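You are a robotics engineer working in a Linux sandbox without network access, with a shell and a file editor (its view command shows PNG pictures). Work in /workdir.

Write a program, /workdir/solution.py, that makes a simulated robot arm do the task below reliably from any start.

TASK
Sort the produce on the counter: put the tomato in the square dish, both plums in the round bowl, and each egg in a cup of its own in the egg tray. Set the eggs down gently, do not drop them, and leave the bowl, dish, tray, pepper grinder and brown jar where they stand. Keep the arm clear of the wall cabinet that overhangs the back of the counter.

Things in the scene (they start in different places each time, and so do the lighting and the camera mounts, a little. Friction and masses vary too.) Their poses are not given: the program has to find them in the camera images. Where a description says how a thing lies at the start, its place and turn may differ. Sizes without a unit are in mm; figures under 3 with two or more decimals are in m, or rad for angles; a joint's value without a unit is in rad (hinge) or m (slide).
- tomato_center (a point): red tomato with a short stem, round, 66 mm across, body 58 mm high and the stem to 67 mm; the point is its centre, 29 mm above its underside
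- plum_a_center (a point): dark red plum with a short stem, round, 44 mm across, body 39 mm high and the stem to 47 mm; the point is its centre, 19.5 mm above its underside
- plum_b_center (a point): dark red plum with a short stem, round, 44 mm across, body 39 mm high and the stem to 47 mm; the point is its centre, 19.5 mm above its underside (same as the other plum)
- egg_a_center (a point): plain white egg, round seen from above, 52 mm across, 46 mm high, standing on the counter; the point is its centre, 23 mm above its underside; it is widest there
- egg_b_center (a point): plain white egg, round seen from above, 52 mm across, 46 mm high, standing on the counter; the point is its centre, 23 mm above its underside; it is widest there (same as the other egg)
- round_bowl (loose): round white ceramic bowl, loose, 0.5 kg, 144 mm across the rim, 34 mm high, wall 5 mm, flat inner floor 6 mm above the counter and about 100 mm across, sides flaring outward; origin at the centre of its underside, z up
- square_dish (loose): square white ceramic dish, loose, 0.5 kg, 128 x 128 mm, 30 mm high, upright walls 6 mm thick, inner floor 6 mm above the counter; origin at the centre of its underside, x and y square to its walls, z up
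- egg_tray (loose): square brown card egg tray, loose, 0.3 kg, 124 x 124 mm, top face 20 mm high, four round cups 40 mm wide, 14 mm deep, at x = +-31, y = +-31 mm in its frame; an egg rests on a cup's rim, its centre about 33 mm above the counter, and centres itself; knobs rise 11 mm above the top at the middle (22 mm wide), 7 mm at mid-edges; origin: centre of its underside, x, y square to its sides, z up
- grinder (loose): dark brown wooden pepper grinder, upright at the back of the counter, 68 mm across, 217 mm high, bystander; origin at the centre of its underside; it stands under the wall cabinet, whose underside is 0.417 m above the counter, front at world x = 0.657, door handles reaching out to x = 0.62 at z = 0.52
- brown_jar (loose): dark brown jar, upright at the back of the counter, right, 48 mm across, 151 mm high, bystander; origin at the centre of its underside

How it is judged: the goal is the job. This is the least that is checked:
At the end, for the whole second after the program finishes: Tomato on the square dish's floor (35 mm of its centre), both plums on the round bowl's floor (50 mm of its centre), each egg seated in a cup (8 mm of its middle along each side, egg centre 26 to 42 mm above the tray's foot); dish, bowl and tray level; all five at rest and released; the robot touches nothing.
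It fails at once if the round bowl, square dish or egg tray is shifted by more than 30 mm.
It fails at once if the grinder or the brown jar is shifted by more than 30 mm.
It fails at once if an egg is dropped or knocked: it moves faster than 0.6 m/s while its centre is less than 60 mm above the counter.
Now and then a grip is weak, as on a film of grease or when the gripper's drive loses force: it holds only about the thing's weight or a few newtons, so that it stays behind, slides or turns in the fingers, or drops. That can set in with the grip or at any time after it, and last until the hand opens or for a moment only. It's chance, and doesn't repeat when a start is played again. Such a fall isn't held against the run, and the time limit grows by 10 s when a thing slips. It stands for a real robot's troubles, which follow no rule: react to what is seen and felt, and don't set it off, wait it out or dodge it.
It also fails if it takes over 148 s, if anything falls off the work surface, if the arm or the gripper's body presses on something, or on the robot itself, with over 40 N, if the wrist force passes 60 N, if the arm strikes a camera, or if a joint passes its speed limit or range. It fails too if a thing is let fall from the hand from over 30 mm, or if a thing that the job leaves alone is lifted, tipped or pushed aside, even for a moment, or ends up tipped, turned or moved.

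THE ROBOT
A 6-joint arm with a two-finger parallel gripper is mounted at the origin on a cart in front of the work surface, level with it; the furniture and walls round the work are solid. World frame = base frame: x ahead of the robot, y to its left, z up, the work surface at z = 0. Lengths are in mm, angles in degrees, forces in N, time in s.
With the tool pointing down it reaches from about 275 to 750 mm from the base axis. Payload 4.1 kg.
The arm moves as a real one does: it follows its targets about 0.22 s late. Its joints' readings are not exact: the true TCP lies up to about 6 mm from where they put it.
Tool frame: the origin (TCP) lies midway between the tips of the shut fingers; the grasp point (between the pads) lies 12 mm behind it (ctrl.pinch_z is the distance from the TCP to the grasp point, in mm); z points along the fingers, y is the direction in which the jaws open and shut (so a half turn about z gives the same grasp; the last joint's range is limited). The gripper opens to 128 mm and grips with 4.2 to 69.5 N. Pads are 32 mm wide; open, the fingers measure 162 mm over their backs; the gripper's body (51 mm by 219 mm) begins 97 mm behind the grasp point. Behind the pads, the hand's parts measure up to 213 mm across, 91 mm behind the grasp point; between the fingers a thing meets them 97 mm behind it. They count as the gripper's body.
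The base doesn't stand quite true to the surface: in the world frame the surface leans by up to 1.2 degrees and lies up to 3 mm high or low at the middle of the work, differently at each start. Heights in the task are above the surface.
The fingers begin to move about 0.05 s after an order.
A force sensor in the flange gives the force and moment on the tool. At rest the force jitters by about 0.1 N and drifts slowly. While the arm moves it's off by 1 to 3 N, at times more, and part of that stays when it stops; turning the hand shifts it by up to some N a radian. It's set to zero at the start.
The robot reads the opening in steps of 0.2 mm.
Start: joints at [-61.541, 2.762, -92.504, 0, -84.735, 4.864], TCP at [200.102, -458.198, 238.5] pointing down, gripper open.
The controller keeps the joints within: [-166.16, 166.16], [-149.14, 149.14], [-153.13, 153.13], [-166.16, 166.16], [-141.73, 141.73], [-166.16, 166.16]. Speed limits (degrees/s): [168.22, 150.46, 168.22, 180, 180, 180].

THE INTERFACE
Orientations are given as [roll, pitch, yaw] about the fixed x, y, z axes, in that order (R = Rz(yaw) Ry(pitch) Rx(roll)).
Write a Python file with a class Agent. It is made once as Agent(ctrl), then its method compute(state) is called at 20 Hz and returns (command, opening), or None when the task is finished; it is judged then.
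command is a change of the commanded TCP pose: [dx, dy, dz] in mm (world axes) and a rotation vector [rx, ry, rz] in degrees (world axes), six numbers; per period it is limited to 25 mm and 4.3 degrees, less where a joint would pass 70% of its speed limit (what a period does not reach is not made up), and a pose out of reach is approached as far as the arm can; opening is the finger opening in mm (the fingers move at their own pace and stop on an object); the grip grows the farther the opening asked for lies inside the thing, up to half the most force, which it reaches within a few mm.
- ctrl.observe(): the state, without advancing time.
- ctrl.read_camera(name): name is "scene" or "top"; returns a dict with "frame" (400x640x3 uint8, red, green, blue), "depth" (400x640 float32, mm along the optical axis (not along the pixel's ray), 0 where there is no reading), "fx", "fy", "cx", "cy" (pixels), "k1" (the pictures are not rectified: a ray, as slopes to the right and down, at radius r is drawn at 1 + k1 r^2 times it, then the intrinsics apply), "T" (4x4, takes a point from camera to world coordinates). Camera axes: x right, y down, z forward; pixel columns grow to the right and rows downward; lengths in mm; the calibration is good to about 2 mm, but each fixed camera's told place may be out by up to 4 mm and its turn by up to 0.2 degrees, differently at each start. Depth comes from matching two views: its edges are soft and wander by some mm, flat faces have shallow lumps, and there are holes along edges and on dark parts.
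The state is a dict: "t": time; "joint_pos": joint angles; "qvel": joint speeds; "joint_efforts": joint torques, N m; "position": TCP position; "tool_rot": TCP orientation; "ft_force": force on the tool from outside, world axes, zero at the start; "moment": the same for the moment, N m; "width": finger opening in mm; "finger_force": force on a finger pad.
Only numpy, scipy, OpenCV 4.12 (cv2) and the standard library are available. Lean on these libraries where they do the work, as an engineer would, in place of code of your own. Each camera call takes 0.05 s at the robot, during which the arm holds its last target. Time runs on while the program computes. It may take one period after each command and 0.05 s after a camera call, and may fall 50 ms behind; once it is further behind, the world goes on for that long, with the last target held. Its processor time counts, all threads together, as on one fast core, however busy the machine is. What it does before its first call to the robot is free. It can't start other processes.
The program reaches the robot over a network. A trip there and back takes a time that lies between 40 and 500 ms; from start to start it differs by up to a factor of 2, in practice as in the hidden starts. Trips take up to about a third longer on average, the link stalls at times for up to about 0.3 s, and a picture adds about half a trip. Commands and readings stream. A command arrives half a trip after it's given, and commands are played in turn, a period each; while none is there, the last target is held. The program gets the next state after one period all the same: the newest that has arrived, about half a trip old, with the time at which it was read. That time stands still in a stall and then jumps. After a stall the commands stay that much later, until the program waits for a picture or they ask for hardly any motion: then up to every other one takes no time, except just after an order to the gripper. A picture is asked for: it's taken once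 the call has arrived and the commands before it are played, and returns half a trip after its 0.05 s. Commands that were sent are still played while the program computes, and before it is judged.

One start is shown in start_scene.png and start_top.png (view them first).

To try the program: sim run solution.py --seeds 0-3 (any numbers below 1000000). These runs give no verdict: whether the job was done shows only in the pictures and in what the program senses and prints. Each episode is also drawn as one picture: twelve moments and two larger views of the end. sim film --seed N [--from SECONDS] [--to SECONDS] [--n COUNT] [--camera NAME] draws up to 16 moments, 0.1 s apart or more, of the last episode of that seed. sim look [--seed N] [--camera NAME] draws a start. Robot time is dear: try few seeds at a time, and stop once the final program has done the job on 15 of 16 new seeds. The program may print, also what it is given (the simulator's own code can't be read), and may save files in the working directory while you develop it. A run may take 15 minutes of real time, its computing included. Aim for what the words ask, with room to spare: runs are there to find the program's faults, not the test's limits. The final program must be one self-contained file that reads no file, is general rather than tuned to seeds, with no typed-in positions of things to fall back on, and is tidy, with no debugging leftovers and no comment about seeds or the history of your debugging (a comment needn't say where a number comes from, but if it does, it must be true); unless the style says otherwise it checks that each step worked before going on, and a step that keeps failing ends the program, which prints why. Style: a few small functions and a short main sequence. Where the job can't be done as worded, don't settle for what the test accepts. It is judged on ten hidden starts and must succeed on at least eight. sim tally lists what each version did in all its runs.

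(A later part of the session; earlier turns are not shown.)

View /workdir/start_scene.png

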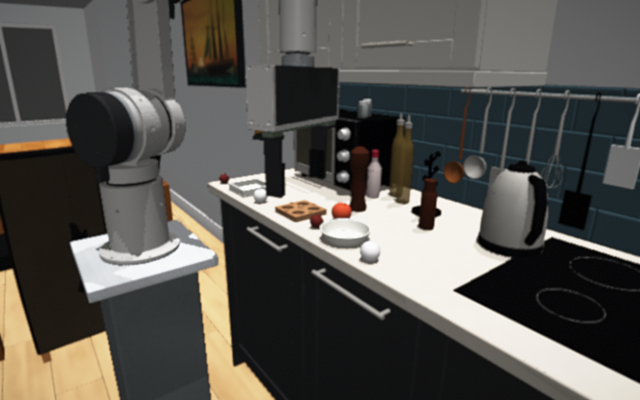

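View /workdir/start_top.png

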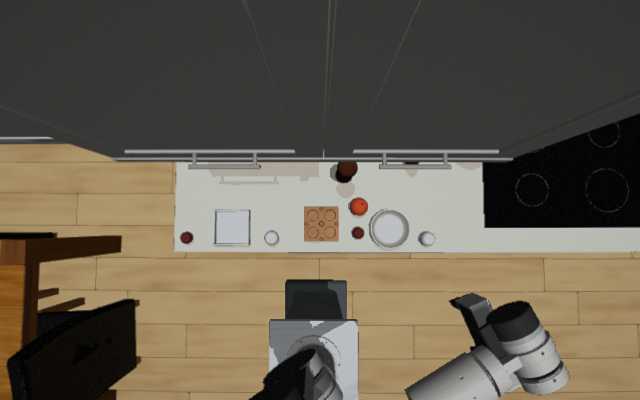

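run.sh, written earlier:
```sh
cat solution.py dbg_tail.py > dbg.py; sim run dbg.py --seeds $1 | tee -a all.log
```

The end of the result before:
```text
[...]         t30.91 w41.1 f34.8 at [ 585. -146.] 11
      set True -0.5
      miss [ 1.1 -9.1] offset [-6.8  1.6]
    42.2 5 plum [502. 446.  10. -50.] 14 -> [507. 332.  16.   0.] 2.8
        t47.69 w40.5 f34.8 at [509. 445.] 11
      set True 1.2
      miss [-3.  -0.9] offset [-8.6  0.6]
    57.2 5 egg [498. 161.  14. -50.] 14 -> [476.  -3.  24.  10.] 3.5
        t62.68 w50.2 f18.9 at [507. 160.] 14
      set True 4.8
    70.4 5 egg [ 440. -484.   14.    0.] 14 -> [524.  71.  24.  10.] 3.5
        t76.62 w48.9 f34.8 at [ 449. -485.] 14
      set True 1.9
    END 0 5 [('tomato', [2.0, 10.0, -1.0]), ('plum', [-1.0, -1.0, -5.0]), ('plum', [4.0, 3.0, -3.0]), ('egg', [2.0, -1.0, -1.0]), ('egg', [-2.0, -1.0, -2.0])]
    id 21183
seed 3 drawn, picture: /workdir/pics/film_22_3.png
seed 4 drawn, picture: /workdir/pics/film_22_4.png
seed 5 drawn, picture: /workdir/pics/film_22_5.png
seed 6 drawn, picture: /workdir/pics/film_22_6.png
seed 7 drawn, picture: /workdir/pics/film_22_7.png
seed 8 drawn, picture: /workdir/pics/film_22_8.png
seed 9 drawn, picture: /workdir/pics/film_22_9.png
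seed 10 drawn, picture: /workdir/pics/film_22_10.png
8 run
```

```bash
cd /workdir; python3 - <<'E'
import pickle,glob,numpy as np
L=np.vstack([pickle.load(open(f,'rb'))[0] for f in glob.glob('data/r*.pkl')]); print(L[:,12:].min(0).round(),L[:,12:].max(0).round())
s=open('solution.py').read()
def rep(a,b):
    global s
    assert s.count(a)==1,a
    s=s.replace(a,b)
def between(a,b,new):
    global s
    i=s.index(a); j=s.index(b,i) if b else len(s); s=s[:i]+new+s[j:]
between("    def calibrate","    def grips","")
between("            miss = min(","        print(\"END","")
rep("self.offset, self.evidence = np.zeros(2), []","self.offset = np.zeros(2)   # from where the joints put the hand to where the camera sees it")
between("    def lower","    def fingers",'''    def lower(self, height, speed):
        """Go down to a height where nothing is expected; stop and tell if something is met."""
        rest = self.state["ft_force"][2]
        met = yield from self.go(with_height(self.pose, height), speed, lambda: self.state["ft_force"][2] > rest + 6)
        if met:
            yield self.command(with_height(self.pose, min(self.height() + 0.5, self.pose[2] + 20)))
        return met

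    def feel(self, lowest):
        """Creep down until a light touch and tell whether one came.

        The target stays close to the last reading, which bounds the force when the link stalls.
        """
        yield from self.wait(0.2)
        rest, lag = self.state["ft_force"][2], self.height() - self.pose[2]
        end = self.state["t"] + 15
        while self.state["ft_force"][2] < rest + 2:
            if self.pose[2] < lowest or self.state["t"] > end:
                return False
            yield self.command(with_height(self.pose, max(self.pose[2] - 0.3, self.height() - lag - CREEP_LEAD)))
        yield self.command(with_height(self.pose, self.height() + 0.3))
        return True

    def pitch(self, angle):
        """Swing the hand about its fingertips; it must be swung back before the next move."""
        for share in np.hanning(22) / np.hanning(22).sum():
            yield np.array([0, 0, 0, 0, angle * share, 0]), self.opening

''')
rep("FAST, CARRY, CREEP = 350, 220, 4    # mm/s","CREEP_LEAD = 1.3    # of the target over the hand while feeling for a touch\nFAST, CARRY = 350, 220  # mm/s")
between("def touch_counter","def pick",'''def calibrate(ctrl, arm, tray, points):
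    """Tie the arm to the camera at the tray: see the fingers over it, then feel its middle knob."""
    arm.opening = 1
    yield from travel(arm, np.r_[tray.xy, 0, 0], points)
    yield from arm.move(with_height(arm.pose, KNOB + 24), 100)
    angle = 20 - np.degrees(np.arcsin(arm.rotation.as_matrix()[0, 2]))
    yield from arm.pitch(-angle)
    yield from arm.wait(0.5)
    view = View(ctrl, 1, arm.plane)
    view.state = arm.state; view.plane = arm.plane.copy() #DBG
    yield from arm.pitch(angle)
    if (yield from arm.lower(KNOB + 13, 40)) or not (yield from arm.feel(KNOB - 14)):
        raise Failure("the tray is not felt where the camera shows it")
    print("touch %.1f t %.1f" % (arm.pose[2] - KNOB, arm.state["t"])) #DBG
    arm.plane[2] += arm.pose[2] - KNOB
    arm.pose = with_height(arm.pose, KNOB)


''')
rep("SEAT = 33 ","KNOB = 31           # top of the tray's middle knob\nSEAT = 33 ")
rep("(circle(11, 12), 31)","(circle(11, 12), KNOB)")
rep("touch_counter(arm, view, fixed)",'calibrate(self.ctrl, arm, containers["tray"], fixed)')
rep("120, 10))","120))");rep("else 10, 6)","else 10)");rep("11, 60, 6)","11, 60)");rep("arm.lower(hold.pose[2] - 8, CREEP, 2)","arm.feel(hold.pose[2] - 8)")
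open('solution.py','w').write(s)
rep("range(12):","range(0):");rep("len(todo), len(items), [","0 and [")
open('exp.py','w').write(s+open('dbg_tail.py').read())
E
sim run exp.py --seeds 1-8 | grep -v drawn | tee exp.log
cat > fv.py <<'E'
import pickle,re
from solution import *
R=[]
for n in re.findall(r'id (\d+)',open('exp.log').read()):
    L,V=pickle.load(open(f'data/r{n}.pkl','rb')); v=View.__new__(View); v.__dict__=V[1]; st=v.state
    print(st['joint_pos'].round(), st['position'].round())
    h=st['position'][2]-v.plane@[*st['position'][:2],1]
    im=np.clip(v.sample(v.rgb,st['position'][:2]-patch(200,1)*.4,h+5.5)*250,0,255).astype('uint8')[...,::-1].copy()
    o=find_fingers(v,st) if 'find_fingers' in dir() else np.zeros(2); print(o)
    cv2.polylines(im,[np.int32(200-(np.array([[-5,17.5],[15,17.5],[15,-17.5],[-5,-17.5]])+o)[:,::-1]/.4)],False,(0,255,0))
    R.append(im)
cv2.imwrite('r.png',np.vstack([np.hstack(R[:4]),np.hstack(R[4:8])]))
E
python3 fv.py
```

View /workdir/r.png

```text
[ -62.  -23. -131.   -2.  -85.  -88.] [ 52.  42. -67.   7. -54. 102.]
seed 1: ran (14.2 s, 1.02 s of it while the program computed)
  peaks (forces smoothed over 0.04 s; joint_speed as a share of its limit): {'wrist_N': 7.52, 'joint_speed': 0.22}
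  printed:
    touch 2.7 t 12.8
    END 0
    id 5662
seed 2: ran (17.07 s, 0.78 s of it while the program computed)
  peaks (forces smoothed over 0.04 s; joint_speed as a share of its limit): {'wrist_N': 6.89, 'joint_speed': 0.29}
  printed:
    touch -6.5 t 15.7
    END 0
    id 32939
seed 3: ran (19.56 s, 0.76 s of it while the program computed)
  peaks (forces smoothed over 0.04 s; joint_speed as a share of its limit): {'wrist_N': 6.08, 'joint_speed': 0.22}
  printed:
    touch -5.3 t 18.1
    END 0
    id 22209
seed 4: ran (14.65 s, 0.76 s of it while the program computed)
  peaks (forces smoothed over 0.04 s; joint_speed as a share of its limit): {'wrist_N': 9.26, 'joint_speed': 0.27}
  printed:
    touch 4.8 t 13.2
    END 0
    id 3863
seed 5: ran (14.47 s, 0.78 s of it while the program computed)
  peaks (forces smoothed over 0.04 s; joint_speed as a share of its limit): {'wrist_N': 6.79, 'joint_speed': 0.33}
  printed:
    touch 6.9 t 13.1
    END 0
    id 31916
seed 6: ran (16.38 s, 0.9 s of it while the program computed)
  peaks (forces smoothed over 0.04 s; joint_speed as a share of its limit): {'wrist_N': 2.89, 'joint_speed': 0.23}
  printed:
    touch -0.2 t 14.9
    END 0
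    id 32156
seed 7: ran (17.24 s, 0.9 s of it while the program computed)
  peaks (forces smoothed over 0.04 s; joint_speed as a share of its limit): {'wrist_N': 8.37, 'joint_speed': 0.32}
  printed:
    touch -1.7 t 15.8
    END 0
    id 19184
seed 8: ran (21.12 s, 0.92 s of it while the program computed)
  peaks (forces smoothed over 0.04 s; joint_speed as a share of its limit): {'wrist_N': 6.72, 'joint_speed': 0.22}
  printed:
    touch -6.5 t 19.7
    END 0
    id 1588
8 run
[ -30.   10. -110.   14.  -44.  -38.] [ 528. -270.   54.]
[0. 0.]
[  10.  -10. -131.   -5.  -40.   13.] [490.  18.  60.]
[0. 0.]
[ -36.   14. -104.   16.  -47.  -45.] [ 526. -328.   55.]
[0. 0.]
[  -2.   -8. -129.    1.  -39.   -3.] [497. -56.  55.]
[0. 0.]
[  44.   12. -111.  -20.  -44.   57.] [515. 315.  54.]
[0. 0.]
[ -35.   14. -103.   16.  -47.  -44.] [ 533. -324.   58.]
[0. 0.]
[  38.    1. -122.  -18.  -43.   50.] [493. 230.  62.]
[0. 0.]
[ -30.    8. -110.   14.  -45.  -39.] [ 518. -272.   63.]
[0. 0.]
```

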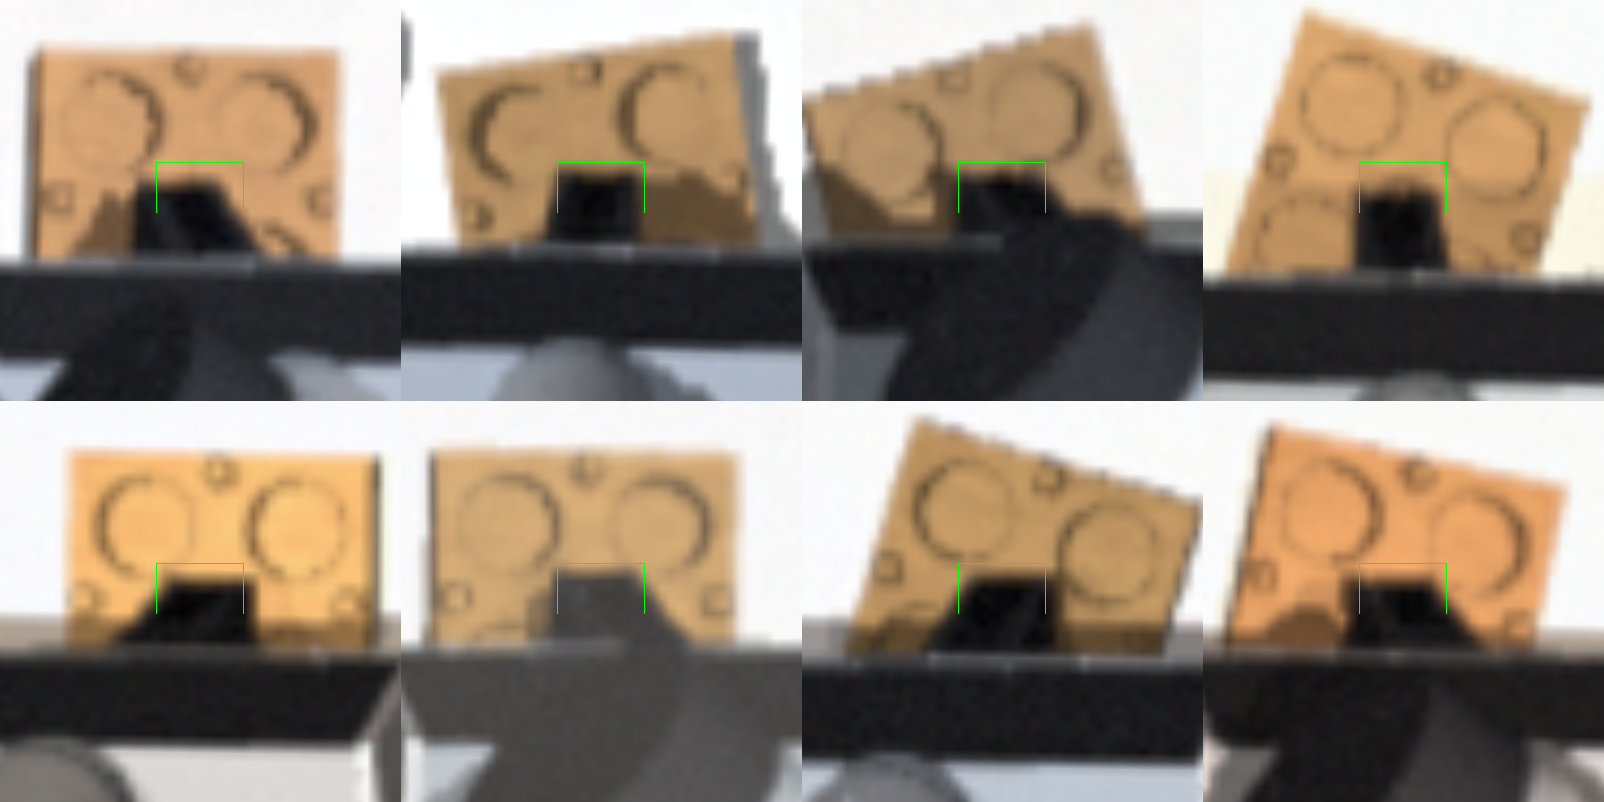

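```bash
cd /workdir; python3 - <<'E'
s=open('solution.py').read()
def rep(a,b):
    global s
    assert s.count(a)==1,a
    s=s.replace(a,b)
def between(a,b,new):
    global s
    i=s.index(a); j=s.index(b,i) if b else len(s); s=s[:i]+new+s[j:]
rep("# ---------------------------------------------------------------- moving",'''def find_fingers(view, place, rotation):
    """How far from their expected place the shut, dark fingers show against the brown tray."""
    corners = rotation.apply([(x, y, z) for x in (-16, 16) for y in (-17, 17) for z in (0, -100)])
    ray = view.cam["T"][:3, 3] - place
    flat = (corners - corners[:, 2:] * ray / ray[2])[:, 1::-1]
    shape = cv2.fillConvexPoly(np.zeros((81, 81), np.float32), cv2.convexHull(np.int32(flat + 40.5)), 1)
    edges = (ndimage.gaussian_filter(shape, 3) - shape) * (patch(40, 1)[..., 0] > -8)
    brown = view.sample(view.rgb[..., 0] - view.rgb[..., 2], place[:2] + patch(60, 1), place[2])
    offset = np.array(cv2.minMaxLoc(cv2.matchTemplate(brown, edges, cv2.TM_CCOEFF))[3][::-1]) - 20.0
    if abs(offset).max() > 18:
        raise Failure("the fingers are not to be seen over the tray")
    return offset


# ---------------------------------------------------------------- moving''')
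rep("CREEP_LEAD = 1.3","CREEP_LEAD = 2.2")
between("def calibrate","def pick",'''def calibrate(ctrl, arm, plane, tray, points):
    """Tie the arm to the camera at the tray: feel its middle knob, then see the fingers over it."""
    arm.opening = 1
    yield from travel(arm, np.r_[tray.xy, 0, 0], points)
    if (yield from arm.lower(KNOB + 15, 80)) or not (yield from arm.feel(KNOB - 18)):
        raise Failure("the tray is not felt where the camera shows it")
    print("touch %.1f" % (arm.pose[2] - KNOB), end=" ") #DBG
    arm.plane[2] += arm.pose[2] - KNOB
    arm.pose = with_height(arm.pose, KNOB)
    yield from arm.move(with_height(arm.pose, KNOB + 20), 100)
    angle = 25 - np.degrees(np.arcsin(arm.rotation.as_matrix()[0, 2]))
    yield from arm.pitch(-angle)
    yield from arm.wait(0.6)
    rotation = Rotation.from_euler("y", -angle, degrees=True) * arm.rotation
    arm.offset = find_fingers(View(ctrl, 1, plane), arm.pose[:3], rotation)
    arm.pose[:2] += arm.offset
    print("offset", arm.offset) #DBG
    yield from arm.pitch(angle)


def survey(ctrl, arm, plane, containers, points):
    """Get out of the camera's way and look until the produce is all seen and lies still."""
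    yield from travel(arm, np.r_[LOOKOUT_X, np.clip(arm.pose[1], -450, 350), 0, 0], points)
    items = []
    for _ in range(5):
        before, items = items, [resting(item, containers) for item in find_produce(View(ctrl, 2, plane))]
        if sum(any(norm(a.centre - b.centre) < 6 for b in before) for a in items) == ITEM_COUNT:
            break
    return items


''')
rep("CUPS = ","ITEM_COUNT = sum(kind.count for kind in KINDS)\nCUPS = ")
rep("# ---------------------------------------------------------------- the job",'''def nearest_landing(pose, source, target, points):
    """The nearest pose on the way from source to target at which the item can be set down."""
    way = [with_height(p, source[2]) for p in np.linspace(source, target, 30)]
    clear = [p for p in way if norm(points[:, :2] - p[:2]).min() > 62 and clearance(points, p, 72) > 5]
    return min(clear + [source, target], key=lambda p: norm(p[:2] - pose[:2]))


# ---------------------------------------------------------------- the job''')
rep('"room pose opening centre"','"room pose opening"'); rep("Hold(room, pose, opening, item.centre)","Hold(room, pose, opening)")
between("def place(","def next_move",'''def place(arm, kind, hold, points):
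    """Carry the item over, lower it until it is felt to rest, and let go."""
    source, goal = arm.pose, hold.pose
    height = carry_height(kind, source, goal, points)
    if (yield from travel(arm, goal, points, CARRY, height, lambda: not arm.grips())):
        print(f"the grip on the {kind.name} is failing: setting it down at the nearest free place")
        goal = nearest_landing(arm.pose, source, goal, points)
        yield from travel(arm, goal, points, CARRY // 2, height, arm.empty)
    rests = not arm.empty() and ((yield from arm.lower(goal[2] + 10, 60)) or (yield from arm.feel(goal[2] - 10)))
    print("  set", rests, round(arm.pose[2] - goal[2], 1)) #DBG
    if arm.empty():
        print(f"the {kind.name} slipped from the fingers")
    elif rests:
        yield from release(arm, hold.opening)
    else:
        raise Failure(f"nothing is felt under the {kind.name}")


''')
between("        yield from calibrate(",None,'''        items = [resting(item, containers) for item in find_produce(view)]
        yield from calibrate(self.ctrl, arm, view.plane, containers["tray"], fixed)
        tries = Counter()
        while todo := misplaced(items, containers):
            item, source, target, points = next_move(arm, todo, items, containers, fixed)
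            print("%.1f" % arm.state["t"], len(items), item.kind.name, source.pose.round(), round(source.room, 1), "->", target.pose.round(), round(target.room, 1)) #DBG
            tries[item.kind] += 1
            if tries[item.kind] > item.kind.count + 4:
                raise Failure(f"the {item.kind.name} keeps failing to get into the {item.kind.home}")
            if (yield from pick(arm, item.kind, source, points)):
                yield from place(arm, item.kind, target, points)
            items = yield from survey(self.ctrl, arm, view.plane, containers, points)
        print("END", [(i.kind.name, min(i.centre - home_spots(i.kind, containers), key=norm).round().tolist()) for i in items]) #DBG
        if len(items) < ITEM_COUNT:
            raise Failure(f"only {len(items)} of the {ITEM_COUNT} items are to be seen; those are sorted")
        print("all sorted")
''')
rep("import namedtuple","import Counter, namedtuple")
open('solution.py','w').write(s)
E
sh run.sh 1-8 | grep -v -E "drawn|f(1[6-9]|2.|3.)\.. at"
```

```text
seed 1: stopped at 83.33 s: the program stopped with an error, or used up its computing time (83.33 s, 1.8 s of it while the program computed)
  peaks (forces smoothed over 0.04 s; joint_speed as a share of its limit): {'wrist_N': 18.27, 'joint_speed': 0.45}
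  printed:
    Traceback (most recent call last):
      File "/workdir/dbg.py", line 548, in compute
        n=int(abs(VIEWS[0].cam['T'][1,3])*1000); print('id',n); pickle.dump((np.array(s.log),[{k:(np.float32(x) if k in('points',) else x) for k,x in v.__dict__.items()} for v in VIEWS]),open('data/r%d.pkl'%n,'wb'))
                                                                ~~~~~~~~~~~^^^^^^^^^^^^^^^^^^^^^^^^^^^^^^^^^^^^^^^^^^^^^^^^^^^^^^^^^^^^^^^^^^^^^^^^^^^^^^^^^^^^^^^^^^^^^^^^^^^^^^^^^^^^^^^^^^^^^^^^^^^^^^^^^^^^^^^^^^^^
    OSError: [Errno 27] File too large
    touch 2.6 offset [-8.  9.]
    11.7 5 plum [ 472. -427.   10.    0.] 14 -> [539.  34.  16.   0.] 3.9
      set True 1.1
    26.2 5 plum [ 429. -113.   10.    0.] 14 -> [489.  34.  16.   0.] 2.7
      set True 0.4
    40.4 5 tomato [510. 427.  20.   0.] 14 -> [506. 248.  26.  40.] 8.7
      set True 1.5
    54.2 5 egg [448. 137.  14. -80.] 14 -> [ 497. -239.   24.    0.] 2.5
      set True 6.7
    68.5 5 egg [ 540. -122.   14.    0.] 14 -> [ 560. -301.   24.    0.] 1.9
      set True 4.1
    END [('tomato', [0.0, -3.0, 0.0]), ('plum', [-1.0, -4.0, 0.0]), ('plum', [-3.0, -2.0, 0.0]), ('egg', [-1.0, -4.0, 0.0]), ('egg', [-1.0, -4.0, 0.0])]
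    all sorted
    id 5662
seed 2: stopped at 98.58 s: the program stopped with an error, or used up its computing time (98.58 s, 2.01 s of it while the program computed)
  peaks (forces smoothed over 0.04 s; joint_speed as a share of its limit): {'wrist_N': 20.47, 'joint_speed': 0.37}
  printed:
    Traceback (most recent call last):
      File "/workdir/dbg.py", line 548, in compute
        n=int(abs(VIEWS[0].cam['T'][1,3])*1000); print('id',n); pickle.dump((np.array(s.log),[{k:(np.float32(x) if k in('points',) else x) for k,x in v.__dict__.items()} for v in VIEWS]),open('data/r%d.pkl'%n,'wb'))
                                                                ~~~~~~~~~~~^^^^^^^^^^^^^^^^^^^^^^^^^^^^^^^^^^^^^^^^^^^^^^^^^^^^^^^^^^^^^^^^^^^^^^^^^^^^^^^^^^^^^^^^^^^^^^^^^^^^^^^^^^^^^^^^^^^^^^^^^^^^^^^^^^^^^^^^^^^^
    OSError: [Errno 27] File too large
    touch -6.6 offset [-5.  1.]
    13.9 5 tomato [552. 151.  20.  30.] 14 -> [544. 322.  26.  30.] 9.1
      set True 0.3
    26.7 5 plum [ 430. -162.   10.    0.] 14 -> [ 475. -314.   16.    0.] 3.9
      set True 0.5
    41.7 5 plum [ 510. -175.   10.   30.] 14 -> [ 525. -314.   17.    0.] 2.7
      set True 4.9
    54.9 5 egg [ 470. -474.   14.    0.] 14 -> [455.  44.  24.  10.] 2.9
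    the grip on the egg is failing: setting it down at the nearest free place
        t62.95 w48.9 f4.0 at [ 467. -223.] 80
      set True 2.1
    69.7 5 egg [ 460. -150.   14.    0.] 14 -> [455.  44.  24.  10.] 2.9
      set True 3.7
    82.1 5 egg [462. 448.  14.   0.] 14 -> [525.  -8.  24.  10.] 2.9
      set True 4.4
    END [('tomato', [2.0, -2.0, 0.0]), ('plum', [4.0, -5.0, 0.0]), ('plum', [3.0, 6.0, 0.0]), ('egg', [2.0, -0.0, 0.0]), ('egg', [0.0, 2.0, 0.0])]
    all sorted
    id 32939
seed 3: stopped at 92.46 s: the program stopped with an error, or used up its computing time (92.46 s, 1.44 s of it while the program computed)
  peaks (forces smoothed over 0.04 s; joint_speed as a share of its limit): {'wrist_N': 19.73, 'joint_speed': 0.46}
  printed:
    Traceback (most recent call last):
      File "/workdir/dbg.py", line 548, in compute
        n=int(abs(VIEWS[0].cam['T'][1,3])*1000); print('id',n); pickle.dump((np.array(s.log),[{k:(np.float32(x) if k in('points',) else x) for k,x in v.__dict__.items()} for v in VIEWS]),open('data/r%d.pkl'%n,'wb'))
                                                                ~~~~~~~~~~~^^^^^^^^^^^^^^^^^^^^^^^^^^^^^^^^^^^^^^^^^^^^^^^^^^^^^^^^^^^^^^^^^^^^^^^^^^^^^^^^^^^^^^^^^^^^^^^^^^^^^^^^^^^^^^^^^^^^^^^^^^^^^^^^^^^^^^^^^^^^
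    OSError: [Errno 27] File too large
    touch -5.5 offset [-6.  2.]
    13.4 5 plum [ 486. -486.   10.    0.] 14 -> [537. -50.  16.   0.] 3.9
      set True 1.8
    28.3 5 tomato [ 448. -180.   20.   20.] 14 -> [514. 304.  26. -30.] 9.1
      set True 1.8
    44.0 5 plum [426. 444.  10.   0.] 14 -> [487. -50.  16.   0.] 1.3
      set True 0.2
    60.4 5 egg [ 548. -179.   14.  -30.] 14 -> [ 548. -290.   24.   10.] 2.8
      set True 2.7
    74.4 5 egg [480. 167.  14. -50.] 14 -> [ 504. -366.   24.   10.] 2.6
      set True 2.2
    END [('tomato', [-2.0, -9.0, 0.0]), ('plum', [1.0, -4.0, 0.0]), ('plum', [-5.0, -4.0, 0.0]), ('egg', [-0.0, -5.0, 0.0]), ('egg', [-2.0, -5.0, 0.0])]
    all sorted
    id 22209
seed 4: stopped at 89.09 s: the program stopped with an error, or used up its computing time (89.09 s, 1.66 s of it while the program computed)
  peaks (forces smoothed over 0.04 s; joint_speed as a share of its limit): {'wrist_N': 17.64, 'joint_speed': 0.36}
  printed:
    Traceback (most recent call last):
      File "/workdir/dbg.py", line 548, in compute
        n=int(abs(VIEWS[0].cam['T'][1,3])*1000); print('id',n); pickle.dump((np.array(s.log),[{k:(np.float32(x) if k in('points',) else x) for k,x in v.__dict__.items()} for v in VIEWS]),open('data/r%d.pkl'%n,'wb'))
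                                                                ~~~~~~~~~~~^^^^^^^^^^^^^^^^^^^^^^^^^^^^^^^^^^^^^^^^^^^^^^^^^^^^^^^^^^^^^^^^^^^^^^^^^^^^^^^^^^^^^^^^^^^^^^^^^^^^^^^^^^^^^^^^^^^^^^^^^^^^^^^^^^^^^^^^^^^^
    OSError: [Errno 27] File too large
    touch 4.8 offset [-11.   2.]
    12.3 5 plum [ 567. -171.   11.  -10.] 14 -> [ 493. -308.   16.    0.] 3.9
      set True 0.1
    25.6 5 plum [ 425. -199.   10.    0.] 14 -> [ 543. -308.   17.    0.] 2.7
      set True 1.3
    40.5 5 tomato [510.  98.  20.   0.] 14 -> [472. 286.  26. -40.] 9.4
      set True 0.6
    55.6 5 egg [452. 442.  14.   0.] 14 -> [535. -36.  24. -20.] 3.4
      set True 4.1
    72.0 5 egg [ 500. -443.   14.   40.] 14 -> [457. -76.  24. -20.] 3.4
      set True 4.4
    END [('tomato', [0.0, 0.0, 0.0]), ('plum', [3.0, 4.0, 0.0]), ('plum', [1.0, 3.0, 0.0]), ('egg', [-1.0, -2.0, 0.0]), ('egg', [1.0, 0.0, 0.0])]
    all sorted
    id 3863
seed 5: stopped at 110.68 s: the program stopped with an error, or used up its computing time (110.68 s, 1.94 s of it while the program computed)
  peaks (forces smoothed over 0.04 s; joint_speed as a share of its limit): {'wrist_N': 16.46, 'joint_speed': 0.41}
  printed:
    Traceback (most recent call last):
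      File "/workdir/dbg.py", line 548, in compute
        n=int(abs(VIEWS[0].cam['T'][1,3])*1000); print('id',n); pickle.dump((np.array(s.log),[{k:(np.float32(x) if k in('points',) else x) for k,x in v.__dict__.items()} for v in VIEWS]),open('data/r%d.pkl'%n,'wb'))
                                                                ~~~~~~~~~~~^^^^^^^^^^^^^^^^^^^^^^^^^^^^^^^^^^^^^^^^^^^^^^^^^^^^^^^^^^^^^^^^^^^^^^^^^^^^^^^^^^^^^^^^^^^^^^^^^^^^^^^^^^^^^^^^^^^^^^^^^^^^^^^^^^^^^^^^^^^^
    OSError: [Errno 27] File too large
    touch 6.8 offset [-6. -2.]
    12.9 5 plum [456. 203.  10.  50.] 14 -> [ 515. -300.   16.    0.] 3.9
      set True 0.5
    28.4 5 tomato [ 484. -462.   20.    0.] 14 -> [494.  24.  26.  40.] 8.7
      set True 2.2
    44.1 5 plum [494. 464.  10.   0.] 14 -> [ 465. -300.   16.    0.] 2.8
    the grip on the plum is failing: setting it down at the nearest free place
        t50.83 w41.5 f3.4 at [500. 465.] 11
      set True 3.5
    58.6 5 plum [492. 463.  10.   0.] 14 -> [ 465. -300.   16.    0.] 2.8
      set True 0.3
    76.6 5 egg [ 458. -106.   14.   30.] 14 -> [545. 347.  24.   0.] 2.5
      set True 4.2
    92.5 5 egg [ 563. -160.   14.    0.] 14 -> [483. 285.  24.   0.] 2.5
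      set True 2.3
    END [('tomato', [-4.0, 2.0, 0.0]), ('plum', [4.0, -5.0, 0.0]), ('plum', [-1.0, 5.0, 0.0]), ('egg', [1.0, 2.0, 0.0]), ('egg', [-1.0, 3.0, 0.0])]
    all sorted
    id 31916
seed 6: stopped at 92.17 s: the program stopped with an error, or used up its computing time (92.17 s, 1.91 s of it while the program computed)
  peaks (forces smoothed over 0.04 s; joint_speed as a share of its limit): {'wrist_N': 22.2, 'joint_speed': 0.46}
  printed:
    Traceback (most recent call last):
      File "/workdir/dbg.py", line 548, in compute
        n=int(abs(VIEWS[0].cam['T'][1,3])*1000); print('id',n); pickle.dump((np.array(s.log),[{k:(np.float32(x) if k in('points',) else x) for k,x in v.__dict__.items()} for v in VIEWS]),open('data/r%d.pkl'%n,'wb'))
                                                                ~~~~~~~~~~~^^^^^^^^^^^^^^^^^^^^^^^^^^^^^^^^^^^^^^^^^^^^^^^^^^^^^^^^^^^^^^^^^^^^^^^^^^^^^^^^^^^^^^^^^^^^^^^^^^^^^^^^^^^^^^^^^^^^^^^^^^^^^^^^^^^^^^^^^^^^
    OSError: [Errno 27] File too large
    touch -0.4 offset [-3.  2.]
    12.7 5 tomato [ 472. -467.   20.    0.] 14 -> [498. 280.  26.  30.] 9.1
      set True 1.1
    29.3 5 plum [470. 103.  10. -50.] 14 -> [507. -22.  16.   0.] 3.9
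      set True 0.9
    43.8 5 plum [ 552. -125.   10.  -30.] 14 -> [457. -22.  16.   0.] 2.6
      set True 1.0
    58.6 5 egg [ 476. -197.   14.  -40.] 14 -> [ 501. -293.   24.    0.] 2.5
      set True 3.3
    72.3 5 egg [524. 438.  14.   0.] 14 -> [ 564. -355.   24.    0.] 1.7
      set True 5.5
    END [('tomato', [-4.0, -6.0, 0.0]), ('plum', [-3.0, -2.0, 0.0]), ('plum', [-3.0, -2.0, 0.0]), ('egg', [1.0, -4.0, 0.0]), ('egg', [3.0, -2.0, 0.0])]
    all sorted
    id 32156
seed 7: stopped at 119.72 s: the program stopped with an error, or used up its computing time (119.72 s, 3.07 s of it while the program computed)
  peaks (forces smoothed over 0.04 s; joint_speed as a share of its limit): {'wrist_N': 19.82, 'joint_speed': 0.45}
  printed:
    Traceback (most recent call last):
      File "/workdir/dbg.py", line 548, in compute
        n=int(abs(VIEWS[0].cam['T'][1,3])*1000); print('id',n); pickle.dump((np.array(s.log),[{k:(np.float32(x) if k in('points',) else x) for k,x in v.__dict__.items()} for v in VIEWS]),open('data/r%d.pkl'%n,'wb'))
                                                                ~~~~~~~~~~~^^^^^^^^^^^^^^^^^^^^^^^^^^^^^^^^^^^^^^^^^^^^^^^^^^^^^^^^^^^^^^^^^^^^^^^^^^^^^^^^^^^^^^^^^^^^^^^^^^^^^^^^^^^^^^^^^^^^^^^^^^^^^^^^^^^^^^^^^^^^
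    OSError: [Errno 27] File too large
    touch -1.7 offset [-4. -3.]
    14.1 5 tomato [466. 394.  20.   0.] 14 -> [ 532. -282.   26.   40.] 9.4
      set True 0.8
    30.2 5 egg [ 452. -434.   14.    0.] 14 -> [453. 210.  24. -20.] 3.4
    the grip on the egg is failing: setting it down at the nearest free place
        t36.27 w50.4 f8.1 at [ 456. -432.] 15
      set True 1.7
    43.6 5 egg [ 452. -430.   14.    0.] 14 -> [453. 210.  24. -20.] 3.4
      set True 1.3
    60.3 5 egg [448.  99.  14.   0.] 14 -> [531. 250.  24. -20.] 3.4
    the grip on the egg is failing: setting it down at the nearest free place
        t66.53 w48.7 f14.6 at [452. 101.] 14
      set True 2.6
    73.8 5 egg [450. 107.  14.  30.] 14 -> [531. 250.  24. -20.] 3.4
      set True 2.1
    88.5 5 plum [ 460. -127.   10.   20.] 9.6 -> [555. -36.  16.   0.] 3.9
      set True -0.1
    103.7 5 plum [ 522. -155.   10.   60.] 14 -> [505. -36.  16.   0.] 2.6
      set True 0.9
    END [('tomato', [2.0, 10.0, 0.0]), ('plum', [2.0, 4.0, 0.0]), ('plum', [1.0, -5.0, 0.0]), ('egg', [-3.0, 1.0, 0.0]), ('egg', [-3.0, 5.0, 0.0])]
    all sorted
    id 19184
seed 8: stopped at 95.22 s: the program stopped with an error, or used up its computing time (95.22 s, 1.82 s of it while the program computed)
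  peaks (forces smoothed over 0.04 s; joint_speed as a share of its limit): {'wrist_N': 23.25, 'joint_speed': 0.48}
  printed:
    Traceback (most recent call last):
      File "/workdir/dbg.py", line 548, in compute
        n=int(abs(VIEWS[0].cam['T'][1,3])*1000); print('id',n); pickle.dump((np.array(s.log),[{k:(np.float32(x) if k in('points',) else x) for k,x in v.__dict__.items()} for v in VIEWS]),open('data/r%d.pkl'%n,'wb'))
                                                                ~~~~~~~~~~~^^^^^^^^^^^^^^^^^^^^^^^^^^^^^^^^^^^^^^^^^^^^^^^^^^^^^^^^^^^^^^^^^^^^^^^^^^^^^^^^^^^^^^^^^^^^^^^^^^^^^^^^^^^^^^^^^^^^^^^^^^^^^^^^^^^^^^^^^^^^
    OSError: [Errno 27] File too large
    touch -6.6 offset [-7.  6.]
    14.0 5 plum [ 550. -103.   10.  -10.] 14 -> [513.  22.  16.   0.] 3.9
      set True 0.4
    27.9 5 plum [466. 431.  10.  10.] 14 -> [463.  22.  16.   0.] 2.8
      set True 1.6
    44.6 5 tomato [ 476. -436.   20.    0.] 14 -> [498. 300.  26. -40.] 10.0
    the grip on the tomato is failing: setting it down at the nearest free place
        t55.28 w63.6 f14.6 at [497.  51.] 88
      set True 2.2
    63.9 5 egg [522. 162.  14.  20.] 14 -> [ 494. -235.   24.  -10.] 3.5
      set True 3.2
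    79.1 5 egg [ 480. -146.   14.  -50.] 14 -> [ 542. -309.   24.  -10.] 3.1
      set True 5.4
    END [('tomato', [-2.0, -9.0, 0.0]), ('plum', [1.0, -6.0, 0.0]), ('plum', [4.0, 3.0, 0.0]), ('egg', [-0.0, -4.0, 0.0]), ('egg', [-2.0, -4.0, 0.0])]
    all sorted
    id 1588
8 run
```

```bash
cd /workdir; rm data/r*.pkl; sed -i 's/for v in VIEWS\]/for v in (VIEWS[0],VIEWS[-1])]/' dbg_tail.py
sed -i 's/if a.opening in (28,36,50) and .*:/if CARRYING:/' dbg_tail.py
cat >> dbg_tail.py <<'E'
CARRYING=[];_p=place;_r=release
def place(*a):
    CARRYING.append(1); yield from _p(*a); CARRYING.clear()
def release(*a):
    CARRYING.clear(); yield from _r(*a)
E
python3 - <<'E'
s=open('solution.py').read()
def rep(a,b):
    global s
    assert s.count(a)==1,a
    s=s.replace(a,b)
def between(a,b,new):
    global s
    i=s.index(a); j=s.index(b,i) if b else len(s); s=s[:i]+new+s[j:]
rep("\n\ndef fit_plane",'''
    def located(self, xy, level):
        """Where a thing stands that shows at xy in the maps and whose outline is at that level."""
        eye = self.cam["T"][:3, 3]
        return xy + (eye[:2] - xy) * (level - MAP_HEIGHT) / eye[2]


def fit_plane''')
between('                eye = view.cam','    return items',"                items.append(Item(kind, at_height(view.located(xy, level), level)))\n")
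rep("shapes, radii, profile in","shapes, radii, profile, level in");rep("34, 34, 0])","34, 34, 0], 28)");rep("30, 30, 0])","30, 30, 0], 22)");rep("[1, 0])):","[1, 0], 10)):")
rep("Container(xy, angle)","Container(view.located(xy, level), angle)")
rep("        self.offset = np.zeros(2)   # from where the joints put the hand to where the camera sees it\n","        self.offset = np.zeros(2)   # between the camera's coordinates and the arm's\n")
rep("position = pose[:3] + [*-self.offset, self.plane @ [*pose[:2], 1]]","xy = REACH_SCALE * pose[:2] - self.offset\n        position = np.r_[xy, pose[2] + self.plane @ [*xy, 1]]")
rep("np.r_[self.position[:2], self","np.r_[self.position[:2] / REACH_SCALE, self")
rep("arm.pose[:2] += arm.offset","arm.pose[:2] += arm.offset / REACH_SCALE")
rep("LANE_X = 490 ","REACH_SCALE = 1.009 # the camera sees the hand move slightly less far than the joints tell\nLANE_X = 490 ")
between("    def lower","    def pitch",'''    def lower(self, height, speed, until=lambda: False):
        """Go down through free space; stop and tell if something is met or the condition comes true."""
        rest = self.state["ft_force"][2]
        stopped = yield from self.go(with_height(self.pose, height), speed,
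                                     lambda: self.state["ft_force"][2] > rest + 6 or until())
        if stopped:
            yield self.command(with_height(self.pose, min(self.height() + 2, self.pose[2] + 20)))
        return stopped

    def feel(self, lowest):
        """Creep down until a light touch and tell whether one came.

        The target stays close to the last reading, which bounds the force when the link stalls.
        """
        yield from self.wait(0.2)
        rest, lag = self.state["ft_force"][2], np.clip(self.height() - self.pose[2], -1, 1)
        end = self.state["t"] + 25
        while self.state["ft_force"][2] < rest + 2:
            if self.pose[2] < lowest:
                return False
            if self.state["t"] > end:
                raise Failure("the arm does not come down")
            yield self.command(with_height(self.pose, max(self.pose[2] - 0.3, self.height() - lag - CREEP_LEAD)))
        yield self.command(with_height(self.pose, self.height() + 0.3))
        return True

''')
rep('return self.state["width"] < self.opening + 2','return self.state["width"] < self.opening + 1 and self.state["finger_force"] < 0.5')
between("def pick(","def release",'''def pick(arm, kind, hold, points):
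    """Take hold of an item; tell whether the grip is firm and as wide as the item."""
    arm.opening = hold.opening
    yield from travel(arm, hold.pose, points)
    if not (yield from arm.lower(hold.pose[2] + GRIP_DEPTH + kind.half_height + 3, 120)):
        yield from arm.lower(hold.pose[2], 40) if hold.room > ROOMY else arm.feel(hold.pose[2])
    if arm.pose[2] > hold.pose[2] + 6:
        print(f"the fingers met something on the way down to the {kind.name}")
        return False
    for _ in range(2):
        yield from arm.fingers(2 * kind.radius - 14)
        if (yield from arm.wait(1, arm.grips)) and abs(arm.state["width"] - 2 * kind.radius) < 10:
            arm.opening = arm.state["width"] - SQUEEZE
            return True
        print(f"no firm grip on the {kind.name}")
        yield from release(arm, hold.opening)
    return False


''')
rep("SQUEEZE = 16        # opening asked for, below an item's width","SQUEEZE = 6         # opening asked for, below the width of a held item\nROOMY = 11          # room round the fingers with which they need not feel their way")
rep("source.room > 10 and","source.room > ROOMY and")
between("    rests = not arm","def next_move",'''    if not arm.empty():
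        yield from arm.lower(goal[2] + 10, 60, arm.empty)
    if arm.empty():
        print(f"the {kind.name} slipped from the fingers")
        return
    yield from arm.feel(goal[2] - 6)
    print("  set", round(arm.pose[2] - goal[2], 1)) #DBG
    yield from release(arm, hold.opening)


''')
open('solution.py','w').write(s)
E
cat > inj_tail.py <<'E'
_p2=place; N=[0]; _fc=find_containers; CS={}
def find_containers(v): CS.update(_fc(v)); return CS
def place(arm,kind,hold,points):
    N[0]+=1; mode=int(abs(VIEWS[0].cam['T'][1,3])*1000)%2
    if kind.name not in N and (kind is EGG or N[0]==1):
        N.append(kind.name)
        if MODE=='wrong':
            name={'egg':('bowl','dish'),'plum':('tray','dish'),'tomato':('tray','bowl')}[kind.name][mode]; b=CS[name]
            spot=np.r_[b.xy+turned([31,31] if name=='tray' else [0,26] if kind is not TOMATO else [0,0],b.angle),kind.half_height+(12 if name=='tray' else 6)]
            print('INJECT',kind.name,name); hold=best_hold(Item(kind,spot),points,3)
        else:
            src=arm.pose.copy(); n=0
            for c,o in _p2(arm,kind,hold,points):
                if norm(arm.pose[:2]-src[:2])>.75*norm(hold.pose[:2]-src[:2]) and n<6:
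                    if n==0: print('INJECT drop')
                    n+=1; o+=10
                yield c,o
            return
    yield from _p2(arm,kind,hold,points)
E
for m in "wrong 11-13" "drop 14-16"; do set -- $m; (cat solution.py dbg_tail.py inj_tail.py; echo "MODE='$1'") > inj.py; sim run inj.py --seeds $2 | grep -v -E "f(1[6-9]|2.|3.)\.. at"; done
```

```text
seed 11: stopped at 58.13 s: the force at the wrist passed 60 N (58.13 s, 1.23 s of it while the program computed)
  peaks (forces smoothed over 0.04 s; joint_speed as a share of its limit): {'wrist_N': 60.6, 'joint_speed': 0.47}
  printed:
    touch 3.8 offset [-8. -1.]
    12.7 5 plum [ 420. -135.   10.   50.] 14 -> [455. 303.  16.   0.] 3.9
    INJECT plum dish
      set 0.7
    27.4 5 plum [ 504. -466.   11.    0.] 14 -> [455. 303.  16.   0.] 3.9
      set 1.5
    45.7 5 egg [506. 463.  14.   0.] 14 -> [503.  16.  24.   0.] 3.9
    INJECT egg dish
seed 12: ran (66.11 s, 1.17 s of it while the program computed)
  peaks (forces smoothed over 0.04 s; joint_speed as a share of its limit): {'wrist_N': 48.64, 'joint_speed': 0.48}
  printed:
    touch -5.9 offset [-5.  4.]
    13.8 5 plum [ 444. -191.   10.   10.] 14 -> [ 517. -311.   16.    0.] 3.9
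    INJECT plum dish
      set -0.5
    29.4 5 egg [446.  86.  14.   0.] 14 -> [552. -82.  24.  10.] 2.9
    INJECT egg dish
    stopped: the arm does not come down
    id 2793
seed 13: stopped at 72.78 s: the program stopped with an error, or used up its computing time (72.78 s, 1.69 s of it while the program computed)
  peaks (forces smoothed over 0.04 s; joint_speed as a share of its limit): {'wrist_N': 15.65, 'joint_speed': 0.43}
  printed:
    Traceback (most recent call last):
      File "/workdir/inj.py", line 549, in compute
        r=_c(s,st); a=s.arm
      File "/workdir/inj.py", line 519, in compute
        return next(self.commands, None)
      File "/workdir/inj.py", line 533, in sort_produce
        item, source, target, points = next_move(arm, todo, items, containers, fixed)
                                       ~~~~~~~~~^^^^^^^^^^^^^^^^^^^^^^^^^^^^^^^^^^^^^
      File "/workdir/inj.py", line 503, in next_move
        source = plan_pick(item, points)
      File "/workdir/inj.py", line 347, in plan_pick
        holds = [(best_hold(item, points, play), play) for play in (14, 9, 5)]
                  ~~~~~~~~~^^^^^^^^^^^^^^^^^^^^
      File "/workdir/inj.py", line 341, in best_hold
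        room = min(clearance(points, pose, opening), 2 * lowest, 16) - abs(yaw) / 100
                   ~~~~~~~~~^^^^^^^^^^^^^^^^^^^^^^^
      File "/workdir/inj.py", line 329, in clearance
        return (norm(np.maximum(gaps, 0)) + np.minimum(gaps.max(axis=1), 0)).min()
               ~~~~~~~~~~~~~~~~~~~~~~~~~~~~~~~~~~~~~~~~~~~~~~~~~~~~~~~~~~~~~~~~~^^
    ValueError: zero-size array to reduction operation minimum which has no identity
    touch 0.0 offset [3. 0.]
    13.5 5 plum [435. 220.  10.  20.] 14 -> [543.  52.  16.   0.] 3.9
    INJECT plum dish
      set 0.2
    29.8 5 plum [ 579. -119.   11.    0.] 14 -> [543.  52.  16.   0.] 3.9
    the grip on the plum is failing: setting it down at the nearest free place
        t35.77 w42.0 f8.2 at [ 581. -120.] 11
      set 0.9
    43.8 5 plum [ 579. -116.   11.    0.] 14 -> [543.  52.  16.   0.] 3.9
    the grip on the plum is failing: setting it down at the nearest free place
        t49.70 w42.0 f8.2 at [ 581. -118.] 11
      set 0.9
    57.6 5 plum [ 579. -114.   11.    0.] 14 -> [543.  52.  16.   0.] 3.9
      set 1.0
seed 11 drawn, picture: /workdir/pics/film_41_11.png
seed 12 drawn, picture: /workdir/pics/film_41_12.png
seed 13 drawn, picture: /workdir/pics/film_41_13.png
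3 run
seed 14: ran (117.69 s, 2.23 s of it while the program computed)
  peaks (forces smoothed over 0.04 s; joint_speed as a share of its limit): {'wrist_N': 14.24, 'joint_speed': 0.46}
  printed:
    touch -5.4 offset [-6.  5.]
    13.7 5 tomato [ 464. -182.   20.  -10.] 14 -> [472. 297.  26.  40.] 8.7
    INJECT drop
    the grip on the tomato is failing: setting it down at the nearest free place
        t21.98 w65.1 f0.0 at [481. 146.] 89
        t22.12 w66.8 f0.0 at [481. 177.] 89
        t22.28 w61.6 f0.0 at [482. 212.] 89
        t22.33 w58.4 f0.0 at [482. 223.] 89
    the tomato slipped from the fingers
    24.2 5 plum [464. 432.  10.  30.] 14 -> [ 513. -311.   16.    0.] 3.9
      set 0.8
    41.9 5 plum [ 470. -441.   10.    0.] 14 -> [ 564. -311.   17.    0.] 2.4
      set 4.3
    55.5 5 egg [ 581. -112.   14.    0.] 14 -> [538.  17.  24.  10.] 3.2
    the grip on the egg is failing: setting it down at the nearest free place
        t61.71 w48.9 f6.8 at [ 592. -119.] 15
      set 4.0
    68.2 5 egg [ 581. -116.   14.    0.] 14 -> [538.  17.  24.  10.] 3.2
      set 2.8
    81.7 5 egg [442. 164.  14. -50.] 14 -> [470.  72.  24.  10.] 3.2
      set 3.8
    95.4 5 tomato [562. 175.  20. -40.] 5.1 -> [472. 297.  26.  40.] 8.7
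      set 0.6
    END [('tomato', [0.0, -3.0, 0.0]), ('plum', [1.0, -2.0, 0.0]), ('plum', [5.0, 1.0, 0.0]), ('egg', [-2.0, -0.0, 0.0]), ('egg', [-1.0, 1.0, 0.0])]
    all sorted
    id 3971
seed 15: ran (141.66 s, 2.62 s of it while the program computed)
  peaks (forces smoothed over 0.04 s; joint_speed as a share of its limit): {'wrist_N': 21.25, 'joint_speed': 0.51}
  printed:
    touch 1.8 offset [-1.  3.]
    13.6 5 plum [ 454. -173.   10.  -50.] 14 -> [451. -38.  16.   0.] 3.9
    INJECT drop
    the grip on the plum is failing: setting it down at the nearest free place
        t20.16 w42.2 f0.0 at [ 457. -107.] 59
        t20.20 w43.9 f0.0 at [ 457. -100.] 60
        t20.51 w39.2 f0.0 at [456. -56.] 60
        t20.56 w36.6 f0.0 at [456. -53.] 60
    the plum slipped from the fingers
    22.4 5 plum [ 478. -410.   10.   50.] 14 -> [498. -26.  16.  30.] 3.3
      set -0.0
    39.3 5 tomato [504. 463.  20.   0.] 14 -> [490. 265.  26. -40.] 10.0
      set 1.9
    54.4 5 egg [508.  84.  14.  40.] 14 -> [ 477. -256.   24.    0.] 3.9
    INJECT drop
    the grip on the egg is failing: setting it down at the nearest free place
        t62.98 w50.6 f0.0 at [ 492. -147.] 83
        t63.08 w52.3 f0.0 at [ 490. -169.] 83
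        t63.29 w48.0 f0.0 at [ 487. -210.] 83
        t63.33 w44.8 f0.0 at [ 486. -215.] 82
    the egg slipped from the fingers
    65.1 5 egg [ 548. -173.   14.   50.] 9.5 -> [ 536. -321.   24.    0.] 3.8
      set 6.0
    84.3 5 egg [ 514. -204.   14.   20.] 7.1 -> [ 477. -256.   24.    0.] 3.9
    the fingers met something on the way down to the egg
    95.8 5 egg [ 514. -204.   14.   20.] 6.9 -> [ 477. -256.   24.    0.] 3.9
    the fingers met something on the way down to the egg
    107.4 5 egg [ 512. -204.   14.   20.] 6.2 -> [ 477. -256.   24.    0.] 3.9
    the fingers met something on the way down to the egg
    119.1 5 egg [ 512. -202.   14.   90.] 5.5 -> [ 477. -256.   24.    0.] 3.9
      set 2.0
    END [('tomato', [-0.0, 1.0, 0.0]), ('plum', [-12.0, -2.0, 0.0]), ('plum', [0.0, -2.0, 0.0]), ('egg', [2.0, -1.0, 0.0]), ('egg', [3.0, -1.0, 0.0])]
    all sorted
    id 44173
seed 16: ran (109.72 s, 3.42 s of it while the program computed)
  peaks (forces smoothed over 0.04 s; joint_speed as a share of its limit): {'wrist_N': 18.74, 'joint_speed': 0.48}
  printed:
    touch -4.7 offset [-4. -4.]
    15.2 5 tomato [502. 390.  20. -50.] 14 -> [502.  -6.  26.  40.] 9.4
    INJECT drop
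    the grip on the tomato is failing: setting it down at the nearest free place
        t23.14 w63.8 f0.0 at [510. 124.] 88
        t23.24 w65.5 f0.0 at [510. 103.] 88
        t23.45 w61.2 f0.0 at [510.  61.] 88
        t23.49 w58.0 f0.0 at [510.  56.] 88
    the tomato slipped from the fingers
    25.3 4 plum [ 557. -149.   11.   20.] 14 -> [ 459. -249.   16.    0.] 3.9
      set 0.7
    42.4 4 plum [ 464. -421.   10.    0.] 14 -> [ 509. -249.   16.    0.] 2.8
      set 1.8
    58.9 4 egg [ 472. -127.   14.  -70.] 14 -> [562. 235.  24.  10.] 2.9
    INJECT drop
    the grip on the egg is failing: setting it down at the nearest free place
        t69.41 w51.0 f0.0 at [542. 124.] 83
        t69.47 w52.6 f0.0 at [546. 138.] 82
        t69.72 w48.7 f0.0 at [557. 190.] 82
        t69.76 w45.9 f0.0 at [558. 194.] 81
    the egg slipped from the fingers
    71.8 4 egg [524. 104.  14. -80.] 14 -> [562. 235.  24.  10.] 2.9
      set 7.0
    88.2 4 egg [636. 150.  14.   0.] 14 -> [491. 287.  24.  10.] 2.9
      set 2.2
    END [('plum', [-1.0, 5.0, 0.0]), ('plum', [1.0, 2.0, 0.0]), ('egg', [-1.0, -1.0, 0.0]), ('egg', [-0.0, 0.0, 0.0])]
    stopped: only 4 of the 5 items are to be seen; those are sorted
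    id 1572
seed 14 drawn, picture: /workdir/pics/film_44_14.png
seed 15 drawn, picture: /workdir/pics/film_44_15.png
seed 16 drawn, picture: /workdir/pics/film_44_16.png
3 run
```

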